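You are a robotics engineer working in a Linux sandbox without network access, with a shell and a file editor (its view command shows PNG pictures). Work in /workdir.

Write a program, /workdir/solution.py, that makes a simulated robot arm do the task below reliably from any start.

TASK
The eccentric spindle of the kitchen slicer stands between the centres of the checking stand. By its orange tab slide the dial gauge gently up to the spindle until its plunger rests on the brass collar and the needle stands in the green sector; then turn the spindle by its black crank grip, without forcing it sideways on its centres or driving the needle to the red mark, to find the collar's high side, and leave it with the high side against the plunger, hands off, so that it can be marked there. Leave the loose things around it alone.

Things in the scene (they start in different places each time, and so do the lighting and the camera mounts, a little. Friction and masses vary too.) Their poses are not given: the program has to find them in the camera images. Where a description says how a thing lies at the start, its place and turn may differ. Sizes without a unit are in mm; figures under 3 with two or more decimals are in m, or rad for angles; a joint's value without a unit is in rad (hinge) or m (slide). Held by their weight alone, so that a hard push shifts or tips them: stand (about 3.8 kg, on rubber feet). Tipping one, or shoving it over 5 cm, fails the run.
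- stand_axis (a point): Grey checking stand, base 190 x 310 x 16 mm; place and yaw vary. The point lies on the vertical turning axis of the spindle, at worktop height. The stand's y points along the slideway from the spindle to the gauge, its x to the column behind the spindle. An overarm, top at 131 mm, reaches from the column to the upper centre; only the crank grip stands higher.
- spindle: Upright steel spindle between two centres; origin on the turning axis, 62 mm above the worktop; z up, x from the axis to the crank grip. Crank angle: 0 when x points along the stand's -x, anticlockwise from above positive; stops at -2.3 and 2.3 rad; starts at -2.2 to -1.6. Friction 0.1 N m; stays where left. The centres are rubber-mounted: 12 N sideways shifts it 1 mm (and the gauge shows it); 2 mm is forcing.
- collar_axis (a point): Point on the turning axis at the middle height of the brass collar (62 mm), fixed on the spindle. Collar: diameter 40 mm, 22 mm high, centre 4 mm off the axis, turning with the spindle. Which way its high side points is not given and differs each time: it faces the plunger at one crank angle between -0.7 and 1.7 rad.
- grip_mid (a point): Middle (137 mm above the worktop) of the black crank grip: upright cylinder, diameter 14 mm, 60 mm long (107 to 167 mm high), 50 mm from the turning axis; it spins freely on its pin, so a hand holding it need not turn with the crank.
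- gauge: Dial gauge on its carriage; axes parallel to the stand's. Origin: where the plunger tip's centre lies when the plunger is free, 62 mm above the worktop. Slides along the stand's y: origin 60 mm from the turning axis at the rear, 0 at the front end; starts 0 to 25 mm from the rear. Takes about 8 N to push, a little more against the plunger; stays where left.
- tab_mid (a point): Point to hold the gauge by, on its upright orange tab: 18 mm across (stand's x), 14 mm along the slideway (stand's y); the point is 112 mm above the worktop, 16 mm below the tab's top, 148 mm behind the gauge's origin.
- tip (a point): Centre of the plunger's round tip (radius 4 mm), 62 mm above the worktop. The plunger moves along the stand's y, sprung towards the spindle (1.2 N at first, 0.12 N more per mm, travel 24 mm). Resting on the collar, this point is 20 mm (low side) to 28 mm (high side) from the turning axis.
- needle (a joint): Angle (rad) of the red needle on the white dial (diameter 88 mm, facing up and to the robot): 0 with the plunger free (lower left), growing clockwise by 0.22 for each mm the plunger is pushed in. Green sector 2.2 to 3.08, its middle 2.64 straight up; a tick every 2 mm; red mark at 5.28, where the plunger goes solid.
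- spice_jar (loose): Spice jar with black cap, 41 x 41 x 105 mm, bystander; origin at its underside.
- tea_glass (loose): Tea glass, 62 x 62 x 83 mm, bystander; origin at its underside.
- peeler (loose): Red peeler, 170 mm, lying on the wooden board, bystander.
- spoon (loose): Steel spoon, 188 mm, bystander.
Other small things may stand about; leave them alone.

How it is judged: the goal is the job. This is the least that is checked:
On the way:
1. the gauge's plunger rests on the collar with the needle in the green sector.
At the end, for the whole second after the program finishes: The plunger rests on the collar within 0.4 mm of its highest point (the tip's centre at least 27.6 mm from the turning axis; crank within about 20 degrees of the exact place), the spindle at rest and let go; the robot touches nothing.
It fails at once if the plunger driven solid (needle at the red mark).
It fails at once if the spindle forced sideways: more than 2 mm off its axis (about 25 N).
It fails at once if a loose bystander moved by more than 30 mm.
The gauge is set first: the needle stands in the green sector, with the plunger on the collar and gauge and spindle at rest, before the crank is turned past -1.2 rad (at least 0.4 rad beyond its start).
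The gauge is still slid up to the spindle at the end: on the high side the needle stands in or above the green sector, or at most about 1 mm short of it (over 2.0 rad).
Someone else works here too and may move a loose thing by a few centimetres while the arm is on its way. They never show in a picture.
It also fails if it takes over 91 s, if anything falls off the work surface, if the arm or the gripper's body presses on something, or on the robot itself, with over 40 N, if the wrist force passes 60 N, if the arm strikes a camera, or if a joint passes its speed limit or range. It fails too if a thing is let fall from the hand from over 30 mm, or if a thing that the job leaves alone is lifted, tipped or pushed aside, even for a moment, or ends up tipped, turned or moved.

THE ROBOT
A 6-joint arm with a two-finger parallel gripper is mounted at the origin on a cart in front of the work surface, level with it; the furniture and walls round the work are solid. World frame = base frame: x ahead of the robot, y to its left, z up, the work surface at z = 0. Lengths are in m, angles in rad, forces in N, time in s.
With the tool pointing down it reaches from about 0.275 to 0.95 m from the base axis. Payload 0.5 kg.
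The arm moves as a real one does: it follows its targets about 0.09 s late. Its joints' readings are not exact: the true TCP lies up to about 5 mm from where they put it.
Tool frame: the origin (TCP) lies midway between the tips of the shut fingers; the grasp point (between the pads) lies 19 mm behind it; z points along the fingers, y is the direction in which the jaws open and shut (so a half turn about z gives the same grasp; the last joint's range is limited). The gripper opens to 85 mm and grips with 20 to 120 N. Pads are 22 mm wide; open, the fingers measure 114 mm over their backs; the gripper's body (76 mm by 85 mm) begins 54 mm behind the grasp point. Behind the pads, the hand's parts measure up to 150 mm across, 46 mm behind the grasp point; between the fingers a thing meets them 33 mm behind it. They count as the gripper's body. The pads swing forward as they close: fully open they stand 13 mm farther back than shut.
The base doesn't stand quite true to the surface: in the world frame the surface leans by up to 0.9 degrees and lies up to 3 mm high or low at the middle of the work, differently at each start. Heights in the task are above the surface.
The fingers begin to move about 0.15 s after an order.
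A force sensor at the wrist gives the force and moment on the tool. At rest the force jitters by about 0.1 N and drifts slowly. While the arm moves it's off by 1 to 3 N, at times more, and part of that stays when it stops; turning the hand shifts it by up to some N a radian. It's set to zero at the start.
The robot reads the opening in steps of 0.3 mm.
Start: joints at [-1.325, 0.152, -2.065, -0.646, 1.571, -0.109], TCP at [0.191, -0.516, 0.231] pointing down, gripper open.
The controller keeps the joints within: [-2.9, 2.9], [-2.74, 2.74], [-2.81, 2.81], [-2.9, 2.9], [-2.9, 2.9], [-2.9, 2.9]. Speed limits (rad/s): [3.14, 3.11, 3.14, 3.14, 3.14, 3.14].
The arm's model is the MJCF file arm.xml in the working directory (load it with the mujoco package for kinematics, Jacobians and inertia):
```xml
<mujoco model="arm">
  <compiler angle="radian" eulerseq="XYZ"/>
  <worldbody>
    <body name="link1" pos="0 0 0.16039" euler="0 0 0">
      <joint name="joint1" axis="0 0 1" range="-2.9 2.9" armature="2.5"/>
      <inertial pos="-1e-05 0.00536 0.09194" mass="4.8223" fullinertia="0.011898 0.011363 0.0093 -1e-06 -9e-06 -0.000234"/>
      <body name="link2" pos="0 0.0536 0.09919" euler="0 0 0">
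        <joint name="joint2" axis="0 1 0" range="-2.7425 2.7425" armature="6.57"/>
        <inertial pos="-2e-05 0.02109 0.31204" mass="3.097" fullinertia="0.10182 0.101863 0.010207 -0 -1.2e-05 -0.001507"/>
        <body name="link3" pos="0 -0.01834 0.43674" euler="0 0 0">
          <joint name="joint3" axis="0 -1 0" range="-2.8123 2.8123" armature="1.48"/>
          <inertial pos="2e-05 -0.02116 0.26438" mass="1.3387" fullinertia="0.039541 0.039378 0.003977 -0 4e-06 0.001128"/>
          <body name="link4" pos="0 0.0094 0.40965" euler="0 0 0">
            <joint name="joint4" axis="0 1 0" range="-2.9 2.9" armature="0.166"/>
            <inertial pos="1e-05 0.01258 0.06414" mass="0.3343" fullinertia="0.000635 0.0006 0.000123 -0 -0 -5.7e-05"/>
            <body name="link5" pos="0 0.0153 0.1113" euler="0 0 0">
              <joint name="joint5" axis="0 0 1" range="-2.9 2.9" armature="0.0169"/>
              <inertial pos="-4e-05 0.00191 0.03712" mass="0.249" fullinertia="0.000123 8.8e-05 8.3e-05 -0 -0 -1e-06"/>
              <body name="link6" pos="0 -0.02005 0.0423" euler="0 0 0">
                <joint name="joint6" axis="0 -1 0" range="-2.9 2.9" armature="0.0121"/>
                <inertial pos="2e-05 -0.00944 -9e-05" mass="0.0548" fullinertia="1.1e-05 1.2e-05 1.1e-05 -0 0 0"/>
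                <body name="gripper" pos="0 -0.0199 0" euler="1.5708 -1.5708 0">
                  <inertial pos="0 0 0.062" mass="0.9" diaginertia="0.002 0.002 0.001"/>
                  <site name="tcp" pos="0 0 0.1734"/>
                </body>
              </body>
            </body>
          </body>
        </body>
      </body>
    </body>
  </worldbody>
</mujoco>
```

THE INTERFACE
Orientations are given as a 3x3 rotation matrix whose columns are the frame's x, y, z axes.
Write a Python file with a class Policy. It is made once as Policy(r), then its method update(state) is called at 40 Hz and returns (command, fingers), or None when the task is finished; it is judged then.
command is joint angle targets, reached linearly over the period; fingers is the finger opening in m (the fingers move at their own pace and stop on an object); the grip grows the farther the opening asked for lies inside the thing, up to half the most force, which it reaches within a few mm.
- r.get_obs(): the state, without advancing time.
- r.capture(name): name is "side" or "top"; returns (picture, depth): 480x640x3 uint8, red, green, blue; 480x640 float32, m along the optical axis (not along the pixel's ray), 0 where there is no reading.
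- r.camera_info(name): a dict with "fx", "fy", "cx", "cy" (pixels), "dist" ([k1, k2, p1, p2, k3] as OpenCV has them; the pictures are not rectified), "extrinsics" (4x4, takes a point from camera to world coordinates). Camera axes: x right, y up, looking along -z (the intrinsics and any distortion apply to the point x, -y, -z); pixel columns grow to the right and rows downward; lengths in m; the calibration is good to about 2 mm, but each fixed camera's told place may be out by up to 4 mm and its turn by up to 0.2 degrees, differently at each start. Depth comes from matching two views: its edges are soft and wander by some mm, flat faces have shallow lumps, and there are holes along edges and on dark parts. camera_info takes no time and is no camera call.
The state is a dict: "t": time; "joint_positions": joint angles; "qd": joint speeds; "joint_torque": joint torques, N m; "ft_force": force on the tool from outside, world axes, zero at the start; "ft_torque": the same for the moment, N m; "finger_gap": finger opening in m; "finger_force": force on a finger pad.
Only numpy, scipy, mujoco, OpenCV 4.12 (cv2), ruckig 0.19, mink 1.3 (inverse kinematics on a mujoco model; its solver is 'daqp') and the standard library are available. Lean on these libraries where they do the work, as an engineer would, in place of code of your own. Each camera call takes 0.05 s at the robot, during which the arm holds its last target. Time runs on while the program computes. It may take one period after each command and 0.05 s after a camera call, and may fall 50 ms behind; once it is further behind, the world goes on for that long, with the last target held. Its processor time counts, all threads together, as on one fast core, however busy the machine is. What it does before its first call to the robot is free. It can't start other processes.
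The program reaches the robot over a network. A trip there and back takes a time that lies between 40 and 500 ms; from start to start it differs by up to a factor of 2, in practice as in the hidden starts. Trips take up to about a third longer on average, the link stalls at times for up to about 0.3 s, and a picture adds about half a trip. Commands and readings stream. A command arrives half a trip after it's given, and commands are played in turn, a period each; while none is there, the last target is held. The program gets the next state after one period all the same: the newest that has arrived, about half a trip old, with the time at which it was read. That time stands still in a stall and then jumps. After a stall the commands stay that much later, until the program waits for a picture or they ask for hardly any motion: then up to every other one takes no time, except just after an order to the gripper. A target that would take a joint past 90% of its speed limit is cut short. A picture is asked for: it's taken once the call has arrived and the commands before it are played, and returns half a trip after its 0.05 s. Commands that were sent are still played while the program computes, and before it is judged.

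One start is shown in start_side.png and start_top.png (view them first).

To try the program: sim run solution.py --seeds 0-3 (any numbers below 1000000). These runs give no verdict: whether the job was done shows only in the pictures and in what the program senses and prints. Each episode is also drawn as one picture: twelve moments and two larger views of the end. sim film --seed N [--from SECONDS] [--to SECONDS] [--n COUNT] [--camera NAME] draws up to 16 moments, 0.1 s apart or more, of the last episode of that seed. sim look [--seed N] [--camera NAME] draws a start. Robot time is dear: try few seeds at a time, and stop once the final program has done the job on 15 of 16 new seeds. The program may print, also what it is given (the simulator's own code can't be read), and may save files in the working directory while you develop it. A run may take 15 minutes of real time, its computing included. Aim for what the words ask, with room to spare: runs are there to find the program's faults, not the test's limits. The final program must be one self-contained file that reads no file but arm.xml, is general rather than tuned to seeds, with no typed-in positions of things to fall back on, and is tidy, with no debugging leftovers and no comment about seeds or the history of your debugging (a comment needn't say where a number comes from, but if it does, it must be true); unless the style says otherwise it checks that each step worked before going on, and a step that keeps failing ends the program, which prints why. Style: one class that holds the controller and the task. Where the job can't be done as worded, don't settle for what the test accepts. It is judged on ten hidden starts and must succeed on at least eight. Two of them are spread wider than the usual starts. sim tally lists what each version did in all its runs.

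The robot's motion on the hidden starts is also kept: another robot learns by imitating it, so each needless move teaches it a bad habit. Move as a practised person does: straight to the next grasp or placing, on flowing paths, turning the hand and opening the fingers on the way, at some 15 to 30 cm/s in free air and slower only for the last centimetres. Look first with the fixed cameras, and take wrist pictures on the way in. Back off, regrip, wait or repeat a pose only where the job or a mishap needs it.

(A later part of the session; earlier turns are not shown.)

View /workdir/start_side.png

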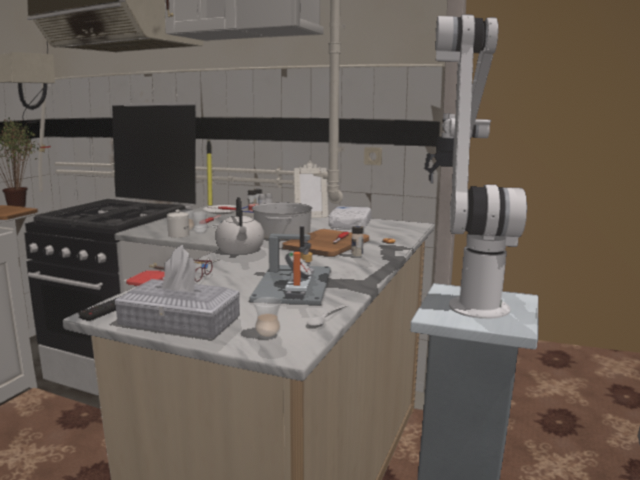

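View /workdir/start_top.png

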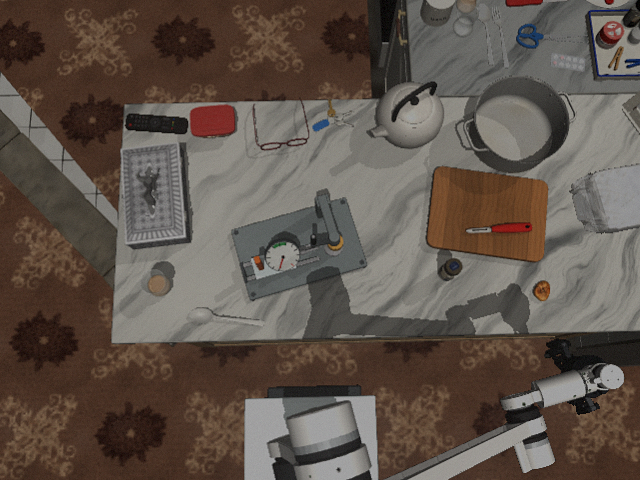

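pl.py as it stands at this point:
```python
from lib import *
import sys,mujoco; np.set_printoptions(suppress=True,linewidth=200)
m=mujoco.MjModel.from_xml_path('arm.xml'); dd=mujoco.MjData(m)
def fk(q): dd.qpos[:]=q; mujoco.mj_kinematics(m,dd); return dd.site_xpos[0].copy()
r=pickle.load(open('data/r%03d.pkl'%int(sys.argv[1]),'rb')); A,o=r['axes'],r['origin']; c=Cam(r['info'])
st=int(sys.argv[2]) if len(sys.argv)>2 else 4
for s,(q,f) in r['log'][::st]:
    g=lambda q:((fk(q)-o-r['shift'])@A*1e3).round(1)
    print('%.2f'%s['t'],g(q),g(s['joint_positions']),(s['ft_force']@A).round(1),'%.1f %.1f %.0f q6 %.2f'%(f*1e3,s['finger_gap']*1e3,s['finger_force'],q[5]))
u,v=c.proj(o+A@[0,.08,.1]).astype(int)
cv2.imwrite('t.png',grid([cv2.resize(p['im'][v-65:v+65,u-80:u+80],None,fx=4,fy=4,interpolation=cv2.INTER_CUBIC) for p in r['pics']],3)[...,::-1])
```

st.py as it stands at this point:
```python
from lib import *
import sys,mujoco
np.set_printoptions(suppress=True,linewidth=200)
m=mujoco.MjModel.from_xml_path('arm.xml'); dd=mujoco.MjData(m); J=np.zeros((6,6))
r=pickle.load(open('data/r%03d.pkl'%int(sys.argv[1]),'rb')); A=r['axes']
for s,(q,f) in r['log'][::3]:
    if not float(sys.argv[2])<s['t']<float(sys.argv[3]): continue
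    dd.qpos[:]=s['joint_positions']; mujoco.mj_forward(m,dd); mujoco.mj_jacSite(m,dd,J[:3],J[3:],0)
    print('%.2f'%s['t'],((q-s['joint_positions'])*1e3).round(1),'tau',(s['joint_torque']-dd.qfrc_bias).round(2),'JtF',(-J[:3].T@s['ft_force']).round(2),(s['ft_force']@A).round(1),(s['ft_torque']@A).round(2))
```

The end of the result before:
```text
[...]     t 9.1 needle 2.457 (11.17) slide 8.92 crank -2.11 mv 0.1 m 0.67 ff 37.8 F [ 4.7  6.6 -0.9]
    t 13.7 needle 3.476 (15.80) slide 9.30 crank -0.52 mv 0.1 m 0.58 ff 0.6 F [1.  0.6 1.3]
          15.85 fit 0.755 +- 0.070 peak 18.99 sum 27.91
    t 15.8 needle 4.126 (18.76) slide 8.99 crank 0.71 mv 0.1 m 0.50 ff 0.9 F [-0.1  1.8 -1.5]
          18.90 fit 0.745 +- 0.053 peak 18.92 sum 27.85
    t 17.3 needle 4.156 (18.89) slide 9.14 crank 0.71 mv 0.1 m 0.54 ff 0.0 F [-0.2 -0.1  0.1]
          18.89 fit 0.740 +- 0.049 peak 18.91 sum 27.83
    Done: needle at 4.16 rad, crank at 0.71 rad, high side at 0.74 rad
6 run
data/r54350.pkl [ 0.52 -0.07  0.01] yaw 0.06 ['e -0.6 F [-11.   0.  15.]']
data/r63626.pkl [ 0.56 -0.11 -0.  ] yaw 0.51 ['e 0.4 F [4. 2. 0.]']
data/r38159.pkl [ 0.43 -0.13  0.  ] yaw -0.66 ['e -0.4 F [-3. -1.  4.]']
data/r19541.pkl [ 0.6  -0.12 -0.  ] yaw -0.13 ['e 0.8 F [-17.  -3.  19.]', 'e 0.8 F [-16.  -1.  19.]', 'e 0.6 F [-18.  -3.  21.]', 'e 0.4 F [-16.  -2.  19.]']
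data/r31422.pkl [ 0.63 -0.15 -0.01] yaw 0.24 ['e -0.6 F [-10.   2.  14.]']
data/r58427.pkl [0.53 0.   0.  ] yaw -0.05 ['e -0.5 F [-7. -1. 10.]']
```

```bash
cd /workdir; python pl.py 19541 2 | awk '$1>4.4 && $1<9.2'; python st.py 19541 4.8 8.6 | cut -c1-190; python pl.py 54350 3 | awk '$1>5.2 && $1<7.6'
```

```text
4.42 [ -1.8 190.3 114.2] [ -0.  189.6 129.4] [-0.  -0.2  0.2] 34.0 72.7 0 q6 1.71
4.46 [ -1.9 190.3 110.8] [  0.4 189.6 129. ] [-0.2  0.1  0.6] 34.0 66.9 0 q6 1.71
4.51 [ -1.9 190.3 107.9] [  1.1 189.7 127.6] [-0.2 -0.2  0.5] 34.0 59.9 0 q6 1.71
4.56 [ -1.9 190.3 105.8] [  1.7 189.8 125.4] [0.3 0.  0.3] 34.0 52.3 0 q6 1.71
4.62 [ -1.9 190.3 104.6] [  1.5 189.8 121.1] [ 0.3 -0.1  0.7] 34.0 43.5 0 q6 1.71
4.67 [ -1.9 190.3 104. ] [  0.5 189.9 115.8] [ 0.1 -0.3  0.4] 34.0 35.0 0 q6 1.71
4.72 [ -1.9 190.3 103.9] [ -0.5 189.9 111.4] [ 0.3  0.1 -0. ] 34.0 34.2 0 q6 1.71
4.78 [ -1.9 190.3 103.9] [ -1.2 189.9 107.8] [ 0.   0.1 -0.4] 23.0 33.9 0 q6 1.71
4.83 [ -1.9 190.3 103.9] [ -1.6 190.  105.2] [-0.1  0.1 -0.3] 23.0 33.9 0 q6 1.71
4.88 [ -1.9 190.3 103.9] [ -1.9 190.  103.7] [ 0.5  0.1 -0. ] 22.2 33.9 0 q6 1.71
4.92 [ -1.9 190.3 103.9] [ -1.9 190.1 103.3] [ 0.2 -0.1 -0. ] 21.3 33.9 0 q6 1.71
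4.97 [ -1.9 190.3 103.9] [ -1.7 190.2 103.3] [-0.1  0.   0.3] 20.5 33.9 0 q6 1.71
5.03 [ -1.9 190.3 103.9] [ -1.7 190.3 103.4] [-0.   0.   0.3] 19.6 33.9 0 q6 1.71
5.07 [ -1.9 190.3 103.9] [ -1.7 190.3 103.4] [ 0.1 -0.2  0.3] 18.8 33.9 0 q6 1.71
5.12 [ -1.9 190.3 103.9] [ -1.7 190.3 103.4] [0.1 0.  0.3] 18.8 26.9 0 q6 1.71
5.15 [ -1.9 190.3 103.9] [ -1.7 190.3 103.4] [-0.1  0.   0.3] 18.8 23.7 0 q6 1.71
5.22 [ -1.9 190.3 103.9] [ -1.7 190.3 103.4] [ 0.1 -0.2  0.1] 18.8 21.9 0 q6 1.71
5.28 [ -1.9 190.3 103.9] [ -1.7 190.3 103.4] [ 0.1 -0.2  0.2] 18.8 20.7 0 q6 1.71
5.33 [ -1.9 190.3 103.9] [ -1.8 190.3 103.3] [ 0.  -0.2  0.4] 18.8 19.9 0 q6 1.71
5.37 [ -1.9 190.3 103.9] [ -1.7 190.3 103.4] [ 4.  -0.1 -1.4] 18.8 19.3 2 q6 1.71
5.42 [ -1.5 190.3 103.5] [ -1.5 190.3 103.5] [ 7.1 -0.1 -4.7] 18.8 19.0 3 q6 1.71
5.47 [ -1.4 190.3 103.5] [ -1.5 190.3 103.5] [ 7.  -0.  -4.9] 18.8 19.0 4 q6 1.71
5.53 [ -1.3 190.3 103.5] [ -1.5 190.3 103.5] [ 7.1 -0.1 -4.9] 18.8 19.0 4 q6 1.71
5.57 [ -1.2 190.3 103.5] [ -1.5 190.3 103.5] [ 7.  -0.1 -4.9] 18.8 19.0 4 q6 1.71
5.62 [ -1.2 190.3 103.5] [ -1.5 190.3 103.5] [ 7.  -0.3 -4.9] 18.8 19.0 4 q6 1.71
5.65 [ -1.1 190.3 103.5] [ -1.5 190.3 103.5] [ 7.  -0.2 -4.8] 18.8 19.0 4 q6 1.71
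5.72 [ -1.  190.3 103.5] [ -1.5 190.3 103.5] [ 7.  -0.1 -5.1] 18.8 19.0 4 q6 1.71
5.78 [ -0.9 190.3 103.5] [ -1.5 190.3 103.5] [ 7.2 -0.1 -4.9] 18.8 19.0 4 q6 1.71
5.82 [ -0.9 190.3 103.5] [ -1.5 190.3 103.5] [ 7.1 -0.  -4.7] 18.8 19.0 4 q6 1.71
5.86 [ -0.8 190.3 103.5] [ -1.5 190.3 103.5] [ 7.2 -0.2 -4.9] 18.8 19.0 4 q6 1.71
5.92 [ -0.7 190.3 103.5] [ -1.5 190.3 103.5] [ 7.  -0.2 -4.9] 18.8 19.0 4 q6 1.71
5.97 [ -0.6 190.3 103.5] [ -1.5 190.3 103.5] [ 7.  -0.2 -4.8] 18.8 19.0 4 q6 1.71
6.01 [ -0.6 190.3 103.5] [ -1.5 190.3 103.5] [ 7.2 -0.1 -4.9] 18.8 19.0 4 q6 1.71
6.08 [ -0.5 190.3 103.5] [ -1.5 190.3 103.5] [ 7.  -0.1 -4.9] 18.8 19.0 4 q6 1.71
6.12 [ -0.4 190.3 103.5] [ -1.5 190.3 103.5] [ 7.2 -0.4 -4.8] 18.8 19.0 4 q6 1.71
6.17 [ -0.3 190.3 103.5] [ -1.5 190.3 103.5] [ 7.1 -0.1 -4.9] 18.8 19.0 4 q6 1.71
6.22 [ -0.3 190.3 103.5] [ -1.5 190.3 103.5] [ 7.1 -0.2 -4.9] 18.8 19.0 4 q6 1.71
6.27 [ -0.2 190.3 103.5] [ -1.5 190.3 103.5] [ 7.1 -0.1 -4.7] 18.8 19.0 4 q6 1.71
6.33 [ -0.1 190.3 103.5] [ -1.5 190.3 103.5] [ 7.1 -0.2 -4.8] 18.8 19.0 4 q6 1.71
6.38 [ -0.  190.3 103.5] [ -1.5 190.3 103.5] [ 7.2 -0.2 -4.7] 18.8 19.0 4 q6 1.71
6.42 [  0.  190.3 103.5] [ -1.5 190.3 103.5] [ 7.  -0.1 -4.8] 18.8 19.0 4 q6 1.71
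6.47 [  0.1 190.3 103.5] [ -1.5 190.3 103.5] [ 7.2 -0.2 -4.9] 18.8 19.0 4 q6 1.71
6.53 [  0.2 190.3 103.5] [ -1.5 190.3 103.5] [ 7.2 -0.1 -4.9] 18.8 19.0 4 q6 1.71
6.57 [  0.3 190.3 103.5] [ -1.5 190.3 103.5] [ 7.1 -0.  -4.9] 18.8 19.0 4 q6 1.71
6.57 [  0.3 190.3 103.5] [ -1.5 190.3 103.5] [ 7.1 -0.  -4.9] 18.8 19.0 4 q6 1.71
6.57 [  0.4 190.3 103.5] [ -1.5 190.3 103.5] [ 7.1 -0.  -4.9] 18.8 19.0 4 q6 1.71
6.57 [  0.5 190.3 103.5] [ -1.5 190.3 103.5] [ 7.1 -0.  -4.9] 18.8 19.0 4 q6 1.71
6.57 [  0.6 190.3 103.5] [ -1.5 190.3 103.5] [ 7.1 -0.  -4.9] 18.8 19.0 4 q6 1.71
6.57 [  0.6 190.3 103.5] [ -1.5 190.3 103.5] [ 7.1 -0.  -4.9] 18.8 19.0 4 q6 1.71
6.88 [  0.7 190.3 103.5] [ -1.5 190.3 103.4] [ 6.5 -0.  -2.1] 18.8 19.0 3 q6 1.71
6.92 [  0.8 190.3 103.5] [ -1.5 190.3 103.4] [ 6.4 -0.  -2.2] 18.8 19.0 3 q6 1.71
6.97 [  0.9 190.3 103.5] [ -1.5 190.3 103.4] [ 6.4 -0.1 -2.4] 18.8 19.0 3 q6 1.71
7.03 [  0.9 190.3 103.5] [ -1.5 190.3 103.5] [ 5.6 -0.2 -2.5] 18.8 19.0 3 q6 1.71
7.06 [  1.  190.3 103.5] [ -1.4 190.3 103.4] [ 5.  -0.4 -2.6] 18.8 19.0 3 q6 1.71
7.12 [  1.1 190.3 103.5] [ -1.4 190.3 103.4] [ 3.1 -0.5 -0.2] 18.8 19.0 1 q6 1.71
7.16 [  1.1 190.3 103.5] [ -1.2 190.4 103.4] [ 0.7 -1.   0.5] 16.5 18.7 0 q6 1.71
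7.22 [  1.1 190.3 103.5] [ -1.2 190.4 103.1] [ 0.  -0.2  0.1] 16.5 18.7 0 q6 1.71
7.28 [  1.1 190.3 103.5] [ -0.9 190.4 103. ] [ 0.1 -0.2  0.4] 16.5 18.7 0 q6 1.71
7.30 [  1.1 190.3 103.5] [ -0.7 190.5 103. ] [-0.2 -0.3  0.2] 16.5 18.7 0 q6 1.71
7.36 [  1.1 190.3 103.5] [ -0.5 190.5 102.9] [-4.2 -0.9  4. ] 16.5 18.7 2 q6 1.71
7.42 [  1.1 190.3 103.5] [ -0.5 190.5 102.9] [-5.4 -1.2  4. ] 16.5 18.7 3 q6 1.71
7.47 [  1.1 190.3 103.5] [ -0.7 190.6 102.9] [-17.   -2.4  19.1] 16.5 17.2 37 q6 1.71
7.53 [  1.1 189.1 103.2] [ -0.7 190.5 102.9] [-17.   -2.6  19. ] 16.5 17.2 37 q6 1.71
7.57 [  1.  186.8 102.6] [ -0.7 190.6 102.9] [-16.8  -2.9  18.9] 16.5 17.2 37 q6 1.71
7.61 [  0.9 184.5 102. ] [ -0.7 190.6 102.8] [-17.   -2.6  19. ] 16.5 17.2 37 q6 1.71
7.67 [  0.9 184.5 102. ] [ -0.7 190.6 102.9] [-16.9  -2.9  18.9] 16.5 17.2 37 q6 1.71
7.72 [  0.9 184.4 102. ] [ -0.7 190.6 102.9] [-16.7  -2.7  18.9] 16.5 17.2 37 q6 1.71
7.78 [  0.9 184.1 102. ] [ -0.7 190.6 102.9] [-16.7  -2.8  19. ] 16.5 17.2 37 q6 1.71
7.82 [  0.9 183.5 102. ] [ -0.7 190.5 102.9] [-17.    0.2  19.3] 16.5 17.2 37 q6 1.71
7.87 [  0.9 182.7 102. ] [ -0.7 190.5 102.9] [-17.2   2.9  20. ] 16.5 17.2 37 q6 1.71
7.92 [  0.9 181.6 102. ] [ -0.7 190.5 102.8] [-17.1   3.2  20.3] 16.5 17.2 37 q6 1.71
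7.95 [  0.9 180.2 102. ] [ -0.7 190.5 102.8] [-17.3   3.2  20.2] 16.5 17.2 37 q6 1.71
8.03 [  0.9 178.5 102. ] [ -0.7 190.5 102.8] [-17.1   3.4  20.3] 16.5 17.2 37 q6 1.70
8.07 [  0.9 176.6 102. ] [ -0.7 190.5 102.8] [-17.6   4.6  20.5] 16.5 17.2 37 q6 1.70
8.10 [  0.9 174.6 102. ] [ -0.7 190.5 102.9] [-18.3   6.6  20.7] 16.5 17.2 37 q6 1.70
8.18 [  0.9 172.7 102. ] [ -0.6 190.3 102.9] [-21.5   8.5  22.9] 16.5 17.2 38 q6 1.70
8.22 [  1.1 178.5 103.5] [ -0.6 189.7 102.8] [-26.    8.7  26. ] 24.5 17.2 38 q6 1.70
8.28 [  1.1 178.5 103.5] [ -0.4 188.5 102.8] [-33.3   8.5  32.9] 24.5 17.2 39 q6 1.70
8.31 [  1.1 178.5 103.5] [ -0.4 187.7 102.7] [-36.1   9.1  36.7] 24.5 17.2 40 q6 1.70
8.38 [  1.1 178.5 103.5] [ -0.4 185.5 102.7] [-34.4   8.8  35.1] 24.5 17.2 39 q6 1.70
8.43 [  1.1 178.5 103.5] [ -0.5 184.3 102.8] [-29.5   5.7  29.3] 24.5 17.2 39 q6 1.70
8.47 [  1.1 178.5 103.5] [ -0.5 184.3 102.8] [-27.6   4.   26.3] 24.5 17.2 38 q6 1.70
8.53 [  1.1 178.5 103.5] [ -0.4 184.2 102.7] [-8.1  3.   6. ] 24.5 18.7 3 q6 1.70
8.57 [  1.1 178.5 103.9] [  0.3 183.4 103.1] [0.7 1.  0.5] 24.5 23.7 0 q6 1.70
8.62 [  1.1 178.5 105. ] [  0.6 182.8 103.2] [0.  0.3 0.2] 24.5 24.5 0 q6 1.70
8.67 [  1.1 178.5 107. ] [  0.8 182.3 103.3] [-0.2  0.1  0.1] 24.5 24.5 0 q6 1.70
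8.70 [  1.1 178.5 110.1] [  1.  181.8 103.3] [-0.2  0.   0.1] 24.5 24.5 0 q6 1.70
8.77 [  1.1 178.5 114.3] [  1.3 180.8 103.4] [ 0.  -0.3  0.4] 24.5 24.5 0 q6 1.70
8.82 [  1.1 178.5 119.6] [  1.5 180.2 103.4] [-0.1  0.  -0.1] 24.5 24.5 0 q6 1.70
8.88 [  1.1 178.7 125.9] [  1.6 179.7 103.4] [0.1 0.  0. ] 24.5 24.5 0 q6 1.70
8.90 [  1.1 179.  132.8] [  1.6 179.5 103.6] [ 0.1  0.1 -0. ] 24.5 24.5 0 q6 1.70
8.97 [  1.1 180.  140.1] [  0.8 179.  105.3] [-0.  -0.  -0.4] 24.5 24.5 0 q6 1.70
9.02 [  1.1 182.5 147. ] [ -0.  178.7 108.4] [ 0.3 -0.  -0.7] 24.5 24.5 0 q6 1.70
9.06 [  1.1 187.9 151.6] [ -0.6 178.5 112.2] [ 0.4 -0.4 -0.4] 24.5 24.5 0 q6 1.71
9.12 [  1.1 194.4 153.2] [ -1.5 178.4 120. ] [-0.1  0.  -0.8] 24.5 24.5 0 q6 1.72
9.17 [  1.1 200.2 153.7] [ -1.3 178.5 126.3] [ 0.2 -0.1 -0.6] 24.5 24.5 0 q6 1.73
9.18 [  1.  204.9 153.8] [ -1.3 178.5 127.6] [0.1 0.2 0.1] 24.5 24.5 0 q6 1.74
9.18 [  1.  208.6 153.9] [ -1.3 178.5 127.6] [0.1 0.2 0.1] 24.5 24.5 0 q6 1.74
9.18 [  1.  211.1 153.9] [ -1.3 178.5 127.6] [0.1 0.2 0.1] 24.5 24.5 0 q6 1.75
9.18 [  1.  212.6 153.9] [ -1.3 178.5 127.6] [0.1 0.2 0.1] 24.5 24.5 0 q6 1.75
4.88 [ 0.4 -0.3 -0.9 -2.3  0.   0. ] tau [ 4.85  4.44 -2.87 -0.93  0.35  0.32] JtF [ 0.02  0.05 -0.25  0.1  -0.    0.  ] [ 0.5  0.1 -0. ] [-0.02  0.   -0.  ]
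4.94 [ 0.2 -1.2 -0.6 -0.5  0.   0. ] tau [ 4.84  6.27 -3.14 -0.91  0.35  0.32] JtF [-0.14  0.12 -0.23  0.09 -0.06  0.  ] [0.3 0.3 0.1] [-0.02  0.02  0.01]
5.03 [ 0.1 -1.2 -0.6  0.1  0.   0. ] tau [ 4.83  4.39 -3.38 -0.88  0.35  0.31] JtF [-0.    0.2  -0.13  0.05 -0.    0.  ] [-0.   0.   0.3] [-0.01  0.    0.01]
5.10 [ 0.  -1.2 -0.6  0.1  0.  -0. ] tau [ 4.84  3.33 -3.55 -0.88  0.35  0.32] JtF [-0.06  0.23 -0.09  0.03 -0.02  0.  ] [-0.1  0.1  0.4] [-0.04 -0.01 -0.  ]
5.15 [ 0.  -1.2 -0.6  0.1  0.  -0. ] tau [ 4.84  2.7  -3.66 -0.88  0.35  0.31] JtF [-0.02  0.16 -0.05  0.02 -0.01  0.  ] [-0.1  0.   0.3] [-0.01 -0.01  0.01]
5.25 [ 0.  -1.2 -0.6  0.1  0.  -0. ] tau [ 4.86  1.49 -3.89 -0.86  0.36  0.32] JtF [ 0.05  0.13 -0.14  0.06  0.01 -0.  ] [ 0.1 -0.   0.2] [-0.01  0.   -0.01]
5.33 [-0.  -1.2 -0.5  0.1  0.  -0. ] tau [ 4.86  0.6  -3.67 -0.85  0.36  0.32] JtF [ 0.14  0.26 -0.16  0.06  0.05 -0.  ] [ 0.  -0.2  0.4] [-0.02 -0.03 -0.  ]
5.40 [ 0.  -1.2 -0.5  1.3  0.1  0. ] tau [ 4.85 -0.31 -3.97 -0.27  0.36  0.31] JtF [ 1.   -1.81 -1.72  0.72  0.21 -0.  ] [ 6.8  0.  -4.6] [ 0.03 -1.14  0.03]
5.47 [-0.1  0.2  0.7  1.2  0.1 -0.1] tau [ 4.86 -0.51 -4.   -0.28  0.36  0.32] JtF [ 1.04 -1.94 -1.74  0.72  0.22 -0.  ] [ 7.  -0.  -4.9] [ 0.01 -1.2   0.04]
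5.55 [-0.1  0.3  1.   1.3  0.1 -0.1] tau [ 4.85 -0.53 -4.   -0.28  0.36  0.31] JtF [ 1.03 -1.89 -1.84  0.76  0.21  0.  ] [ 7.1  0.  -4.8] [ 0.   -1.18  0.04]
5.62 [-0.1  0.5  1.4  1.5  0.1 -0.1] tau [ 4.7   2.21 -3.36 -0.33  0.37  0.31] JtF [ 1.21 -1.95 -1.74  0.72  0.28 -0.  ] [ 7.  -0.3 -4.9] [ 0.03 -1.19  0.04]
5.70 [-0.1  0.7  1.7  1.6  0.1 -0.2] tau [ 4.62  3.6  -2.72 -0.36  0.37  0.29] JtF [ 1.06 -1.96 -1.72  0.72  0.22 -0.  ] [ 7.  -0.  -4.9] [ 0.02 -1.18  0.04]
5.78 [-0.2  0.8  2.   1.8  0.2 -0.2] tau [ 4.59  3.81 -2.45 -0.32  0.37  0.28] JtF [ 1.14 -1.91 -1.83  0.76  0.25 -0.  ] [ 7.2 -0.1 -4.9] [ 0.02 -1.18  0.04]
5.83 [-0.2  1.   2.3  1.9  0.1 -0.2] tau [ 4.57  4.08 -2.21 -0.28  0.37  0.28] JtF [ 0.98 -1.91 -1.81  0.75  0.2   0.  ] [ 7.1  0.1 -4.8] [ 0.01 -1.18  0.04]
5.92 [-0.2  1.2  2.6  2.1  0.1 -0.2] tau [ 4.53  4.53 -1.89 -0.21  0.37  0.26] JtF [ 1.18 -1.97 -1.73  0.72  0.27 -0.  ] [ 7.  -0.2 -4.9] [ 0.02 -1.18  0.03]
5.98 [-0.2  1.3  2.9  2.2  0.1 -0.3] tau [ 4.47  5.05 -1.54 -0.14  0.37  0.26] JtF [ 1.11 -1.97 -1.69  0.71  0.25 -0.  ] [ 6.9 -0.1 -4.9] [ 0.02 -1.19  0.06]
6.08 [-0.3  1.5  3.2  2.4  0.1 -0.3] tau [ 4.43  5.44 -1.24 -0.07  0.37  0.25] JtF [ 1.07 -1.99 -1.7   0.71  0.23 -0.  ] [ 7.  -0.1 -4.9] [ 0.   -1.17  0.04]
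6.13 [-0.3  1.7  3.5  2.5  0.1 -0.3] tau [ 4.4   5.76 -1.01 -0.03  0.37  0.24] JtF [ 1.08 -2.01 -1.7   0.71  0.23 -0.  ] [ 7.  -0.1 -5. ] [ 0.03 -1.19  0.04]
6.22 [-0.3  1.8  3.8  2.6  0.1 -0.3] tau [ 4.35  6.29 -0.63  0.04  0.36  0.24] JtF [ 1.15 -1.98 -1.73  0.72  0.26 -0.  ] [ 7.1 -0.2 -4.9] [ 0.02 -1.18  0.04]
6.29 [-0.4  2.   4.1  2.8  0.1 -0.4] tau [ 4.31  6.65 -0.37  0.09  0.37  0.23] JtF [ 1.12 -1.81 -1.89  0.78  0.24 -0.  ] [ 7.1 -0.1 -4.7] [ 0.01 -1.17  0.05]
6.38 [-0.4  2.2  4.5  2.9  0.1 -0.4] tau [ 4.26  7.1  -0.05  0.16  0.37  0.23] JtF [ 1.2  -1.81 -1.9   0.79  0.27 -0.  ] [ 7.2 -0.2 -4.7] [ 0.01 -1.18  0.05]
6.45 [-0.4  2.4  4.8  3.1  0.1 -0.4] tau [4.22 7.52 0.25 0.22 0.37 0.22] JtF [ 0.95 -1.9  -1.76  0.73  0.19  0.  ] [ 6.9  0.1 -4.8] [ 0.02 -1.18  0.04]
6.53 [-0.4  2.5  5.1  3.2  0.2 -0.5] tau [4.18 7.94 0.54 0.28 0.37 0.22] JtF [ 1.15 -1.96 -1.8   0.75  0.25 -0.  ] [ 7.2 -0.1 -4.9] [ 0.02 -1.18  0.03]
6.57 [-0.4  2.7  5.4  3.4  0.1 -0.5] tau [4.16 8.16 0.7  0.31 0.37 0.21] JtF [ 1.07 -1.96 -1.75  0.73  0.23 -0.  ] [ 7.1 -0.  -4.9] [ 0.03 -1.19  0.05]
6.57 [-0.5  2.8  5.7  3.5  0.1 -0.5] tau [4.16 8.16 0.7  0.31 0.37 0.21] JtF [ 1.07 -1.96 -1.75  0.73  0.23 -0.  ] [ 7.1 -0.  -4.9] [ 0.03 -1.19  0.05]
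6.57 [-0.5  3.   6.   3.7  0.1 -0.5] tau [4.16 8.16 0.7  0.31 0.37 0.21] JtF [ 1.07 -1.96 -1.75  0.73  0.23 -0.  ] [ 7.1 -0.  -4.9] [ 0.03 -1.19  0.05]
6.57 [-0.5  3.2  6.4  3.8  0.1 -0.6] tau [4.16 8.16 0.7  0.31 0.37 0.21] JtF [ 1.07 -1.96 -1.75  0.73  0.23 -0.  ] [ 7.1 -0.  -4.9] [ 0.03 -1.19  0.05]
6.90 [-0.6  3.2  6.6  4.1  0.1 -0.6] tau [4.1  8.26 1.19 0.43 0.37 0.2 ] JtF [ 1.13 -0.28 -2.61  1.05  0.25 -0.  ] [ 6.6 -0.2 -2.1] [ 0.   -1.09  0.05]
6.97 [-0.6  3.4  6.9  4.2  0.1 -0.6] tau [4.04 8.87 1.56 0.47 0.37 0.19] JtF [ 1.02 -0.47 -2.44  0.99  0.22 -0.  ] [ 6.4 -0.1 -2.4] [ 0.02 -1.08  0.03]
7.03 [-0.6  3.5  7.2  4.3  0.1 -0.6] tau [3.97 9.6  1.71 0.55 0.36 0.19] JtF [ 0.99 -0.93 -1.69  0.69  0.23 -0.  ] [ 5.4 -0.3 -2.8] [-0.04 -0.92  0.03]
7.12 [-0.6  3.4  7.2  4.4  0.1 -0.6] tau [3.79 9.67 2.4  0.83 0.37 0.15] JtF [ 0.77  0.35 -1.51  0.6   0.2  -0.  ] [ 3.1 -0.5 -0.2] [-0.11 -0.51  0.01]
7.20 [-0.7  2.8  6.4  3.5  0.  -0.7] tau [3.41 9.97 3.63 0.94 0.38 0.09] JtF [ 0.29  0.15 -0.17  0.07  0.09 -0.  ] [ 0.2 -0.4  0.2] [-0.01 -0.01  0.  ]
7.28 [-0.7  1.9  5.   2.1  0.  -0.7] tau [3.07 9.21 3.67 0.87 0.39 0.03] JtF [ 0.16  0.27 -0.2   0.08  0.05 -0.  ] [ 0.1 -0.2  0.4] [-0.   -0.   -0.01]
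7.35 [-0.7  1.1  3.5  0.9  0.  -0.6] tau [ 2.74  9.5   3.97  0.54  0.38 -0.02] JtF [-0.03  1.52  0.62 -0.27  0.06 -0.  ] [-3.6 -0.8  3.4] [-0.14  0.74  0.01]
7.42 [-0.7  1.   3.  -0.1  0.1 -0.7] tau [ 2.43 11.06  4.79  0.35  0.39 -0.09] JtF [-0.04  1.63  1.34 -0.57  0.09 -0.  ] [-5.4 -1.2  4. ] [-0.18  1.01  0.02]
7.50 [-0.7  1.2  3.  -1.3 -0.3 -0.6] tau [ 2.39 11.13  5.02 -0.06  0.3  -0.08] JtF [-0.82  9.07  1.55 -0.77  0.04 -0.  ] [-16.9  -2.7  18.8] [-0.49  3.16  0.17]
7.57 [-4.8  1.9  2.  -0.2 -4.2 -0.6] tau [ 2.39 11.12  5.02 -0.05  0.31 -0.08] JtF [-0.67  9.13  1.48 -0.75  0.08 -0.  ] [-16.8  -2.9  18.9] [-0.5   3.14  0.16]
7.63 [-7.6  2.3  1.4  0.6 -6.8 -0.6] tau [ 2.39 11.13  5.02 -0.05  0.3  -0.09] JtF [-0.83  9.17  1.47 -0.74  0.03 -0.  ] [-16.8  -2.6  19. ] [-0.51  3.14  0.17]
7.72 [-7.8  2.3  1.3  0.5 -6.8 -0.7] tau [-0.81 11.78  4.71  0.04  0.15 -0.09] JtF [-0.8   9.13  1.44 -0.73  0.04 -0.  ] [-16.7  -2.7  18.9] [-0.5   3.15  0.15]
7.80 [-8.6  2.   1.   0.3 -6.7 -1.6] tau [-8.02 13.52  3.8   0.39 -0.54 -0.08] JtF [-1.64  9.31  1.36 -0.7  -0.25 -0.  ] [-17.   -1.3  19.2] [-0.3   3.17  0.16]
7.87 [-10.1   1.7   0.2  -0.2  -7.3  -3.3] tau [-9.31 13.91  3.5   0.5  -1.12 -0.1 ] JtF [-4.27  9.93  0.79 -0.48 -1.15  0.  ] [-17.2   2.9  20. ] [0.56 3.22 0.18]
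7.92 [-13.    1.1  -1.   -0.8  -7.3  -6.2] tau [-8.65 13.71  3.47  0.54 -1.27 -0.1 ] JtF [-4.57 10.14  0.56 -0.39 -1.26  0.  ] [-17.1   3.4  20.3] [0.55 3.21 0.17]
8.03 [-16.8   0.3  -2.6  -1.6  -7.3  -9.7] tau [-10.35  12.99   3.05   0.49  -1.33  -0.17] JtF [-4.58 10.12  0.6  -0.41 -1.26  0.  ] [-17.1   3.4  20.3] [0.57 3.2  0.14]
8.09 [-21.1  -0.6  -4.5  -2.5  -7.7 -13.3] tau [-12.11  11.97   2.37   0.38  -1.33  -0.2 ] JtF [-6.6  10.17  0.86 -0.52 -1.93  0.  ] [-18.3   6.4  20.5] [1.07 3.37 0.11]
8.18 [-24.9  -1.6  -6.3  -3.5  -9.5 -15.7] tau [-14.69  10.1    1.07   0.16  -1.77  -0.25] JtF [-8.35 11.25  1.42 -0.76 -2.48  0.  ] [-21.5   8.5  22.9] [1.38 3.93 0.1 ]
8.25 [-15.8  -2.5  -4.6  -5.9  -3.8 -12.7] tau [-15.74   7.91  -0.48  -0.35  -1.98  -0.3 ] JtF [-9.56 13.96  3.29 -1.56 -2.74  0.  ] [-29.9   8.5  29.4] [1.37 5.45 0.05]
8.31 [-13.4  -2.3  -4.2  -6.2  -4.6  -9.7] tau [-16.58   7.15  -0.77  -0.64  -2.13  -0.33] JtF [-10.76  17.58   3.6   -1.75  -3.04   0.  ] [-36.1   9.1  36.7] [1.37 6.57 0.01]
8.40 [-8.5 -1.2 -2.5 -6.1 -4.5 -4.3] tau [-10.17   7.53  -0.11  -1.22  -1.85  -0.32] JtF [-9.06 16.52  3.26 -1.6  -2.51  0.  ] [-33.4   7.1  34.5] [1.22 6.06 0.02]
8.47 [-8.  -0.8 -2.1 -6.2 -4.5 -2.5] tau [-7.47  5.27  0.09 -1.75 -0.94 -0.38] JtF [-6.35 12.23  3.74 -1.72 -1.67  0.  ] [-27.6   4.   26.3] [ 0.5   5.04 -0.04]
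8.55 [-7.3 -1.4 -2.2 -4.3 -2.4 -1.7] tau [-5.05  5.63  0.09 -1.01 -0.15 -0.31] JtF [ 1.11  0.11  0.53 -0.22  0.41 -0.  ] [-1.1 -2.1  0.6] [-0.16  0.08 -0.  ]
5.27 [ -0.  191.6 105.1] [  1.7 191.6 125.5] [0.2 0.6 0.6] 34.0 56.1 0 q6 1.64
5.34 [ -0.  191.6 103.4] [  1.1 191.5 119.5] [ 0.3 -0.1  0.5] 34.0 44.7 0 q6 1.64
5.42 [ -0.  191.6 103. ] [  0.3 191.5 112.5] [ 0.   0.1 -0.5] 34.0 34.5 0 q6 1.64
5.50 [ -0.  191.6 103. ] [ -0.4 191.4 106.1] [0.  0.2 0. ] 23.0 33.9 0 q6 1.64
5.57 [ -0.  191.6 103. ] [ -0.6 191.3 103.2] [ 0.2  0.  -0.2] 22.2 33.9 0 q6 1.64
5.64 [ -0.  191.6 103. ] [ -0.5 191.4 102.2] [ 0.   0.1 -0. ] 20.9 33.9 0 q6 1.64
5.72 [ -0.  191.6 103. ] [ -0.2 191.4 102.4] [0.3 0.3 0.2] 19.6 33.9 0 q6 1.64
5.79 [ -0.  191.6 103. ] [ -0.2 191.4 102.4] [0.2 0.2 0.1] 18.8 30.4 0 q6 1.64
5.88 [ -0.  191.6 103. ] [ -0.2 191.4 102.4] [0.3 0.2 0.4] 18.8 22.5 0 q6 1.64
5.94 [ -0.  191.6 103. ] [ -0.2 191.4 102.4] [0.  0.3 0.2] 18.8 21.3 0 q6 1.64
6.01 [ -0.  191.6 103. ] [ -0.2 191.4 102.4] [0.2 0.3 0.1] 18.8 20.1 0 q6 1.64
6.09 [ -0.  191.6 103. ] [ -0.2 191.4 102.4] [-0.7  0.2  0.5] 18.8 19.0 0 q6 1.64
6.16 [ -0.  191.6 103. ] [ -0.3 191.4 102.4] [-1.1  0.   1. ] 16.5 18.7 1 q6 1.64
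6.23 [ -0.  191.6 103. ] [ -0.3 191.4 102.4] [-1.4  0.2  1. ] 16.5 18.7 1 q6 1.64
6.33 [ -0.  191.6 103. ] [ -0.3 191.4 102.4] [-1.3  0.2  1.1] 16.5 18.7 1 q6 1.64
6.39 [ -0.  191.6 103. ] [ -0.3 191.4 102.4] [-1.4  0.2  1.1] 16.5 18.7 1 q6 1.64
6.46 [ -0.  191.6 103. ] [ -0.3 191.4 102.3] [-6.9  0.   6.1] 16.5 18.4 4 q6 1.64
6.54 [ -0.1 190.7 102.8] [ -0.4 191.4 102.4] [-11.3   0.3  15.5] 16.5 17.2 36 q6 1.64
6.62 [ -0.4 188.  102.1] [ -0.4 191.4 102.4] [-11.3   0.3  15.2] 16.5 17.2 36 q6 1.64
6.69 [ -0.5 187.1 101.9] [ -0.4 191.4 102.4] [-11.4   0.2  15.4] 16.5 17.2 36 q6 1.64
6.78 [ -0.5 186.9 101.9] [ -0.4 191.4 102.4] [-11.3   0.1  15.2] 16.5 17.2 36 q6 1.64
6.78 [ -0.5 186.2 101.9] [ -0.4 191.4 102.3] [-11.4   0.3  15.3] 16.5 17.2 36 q6 1.63
6.78 [ -0.5 184.8 101.9] [ -0.4 191.4 102.3] [-11.4   0.3  15.3] 16.5 17.2 36 q6 1.63
6.99 [ -0.5 182.8 101.9] [ -0.4 191.3 102.4] [-11.8   7.6  17.3] 16.5 17.2 36 q6 1.63
7.06 [ -0.5 180.2 101.9] [ -0.4 191.3 102.4] [-11.8   7.6  17.2] 16.5 17.2 36 q6 1.62
7.14 [ -0.5 177.3 102. ] [ -0.4 191.3 102.3] [-12.    8.6  17.6] 16.5 17.2 36 q6 1.62
7.22 [ -0.6 174.3 102. ] [ -0.4 190.6 102.4] [-11.1   8.8  16.4] 16.5 17.2 36 q6 1.61
7.30 [ -0.6 171.3 102. ] [ -0.4 188.8 102.4] [-10.5   9.1  16.1] 16.5 17.2 36 q6 1.61
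7.37 [ -0.6 168.3 102. ] [ -0.4 186.8 102.4] [-10.3   9.   16. ] 16.5 17.2 36 q6 1.60
7.44 [ -0.6 165.3 102. ] [ -0.4 184.1 102.4] [-10.    8.9  15.7] 16.5 17.2 36 q6 1.59
7.52 [ -0.6 162.4 102. ] [ -0.4 181.1 102.4] [-9.8  9.  15.7] 16.5 17.2 36 q6 1.59
```

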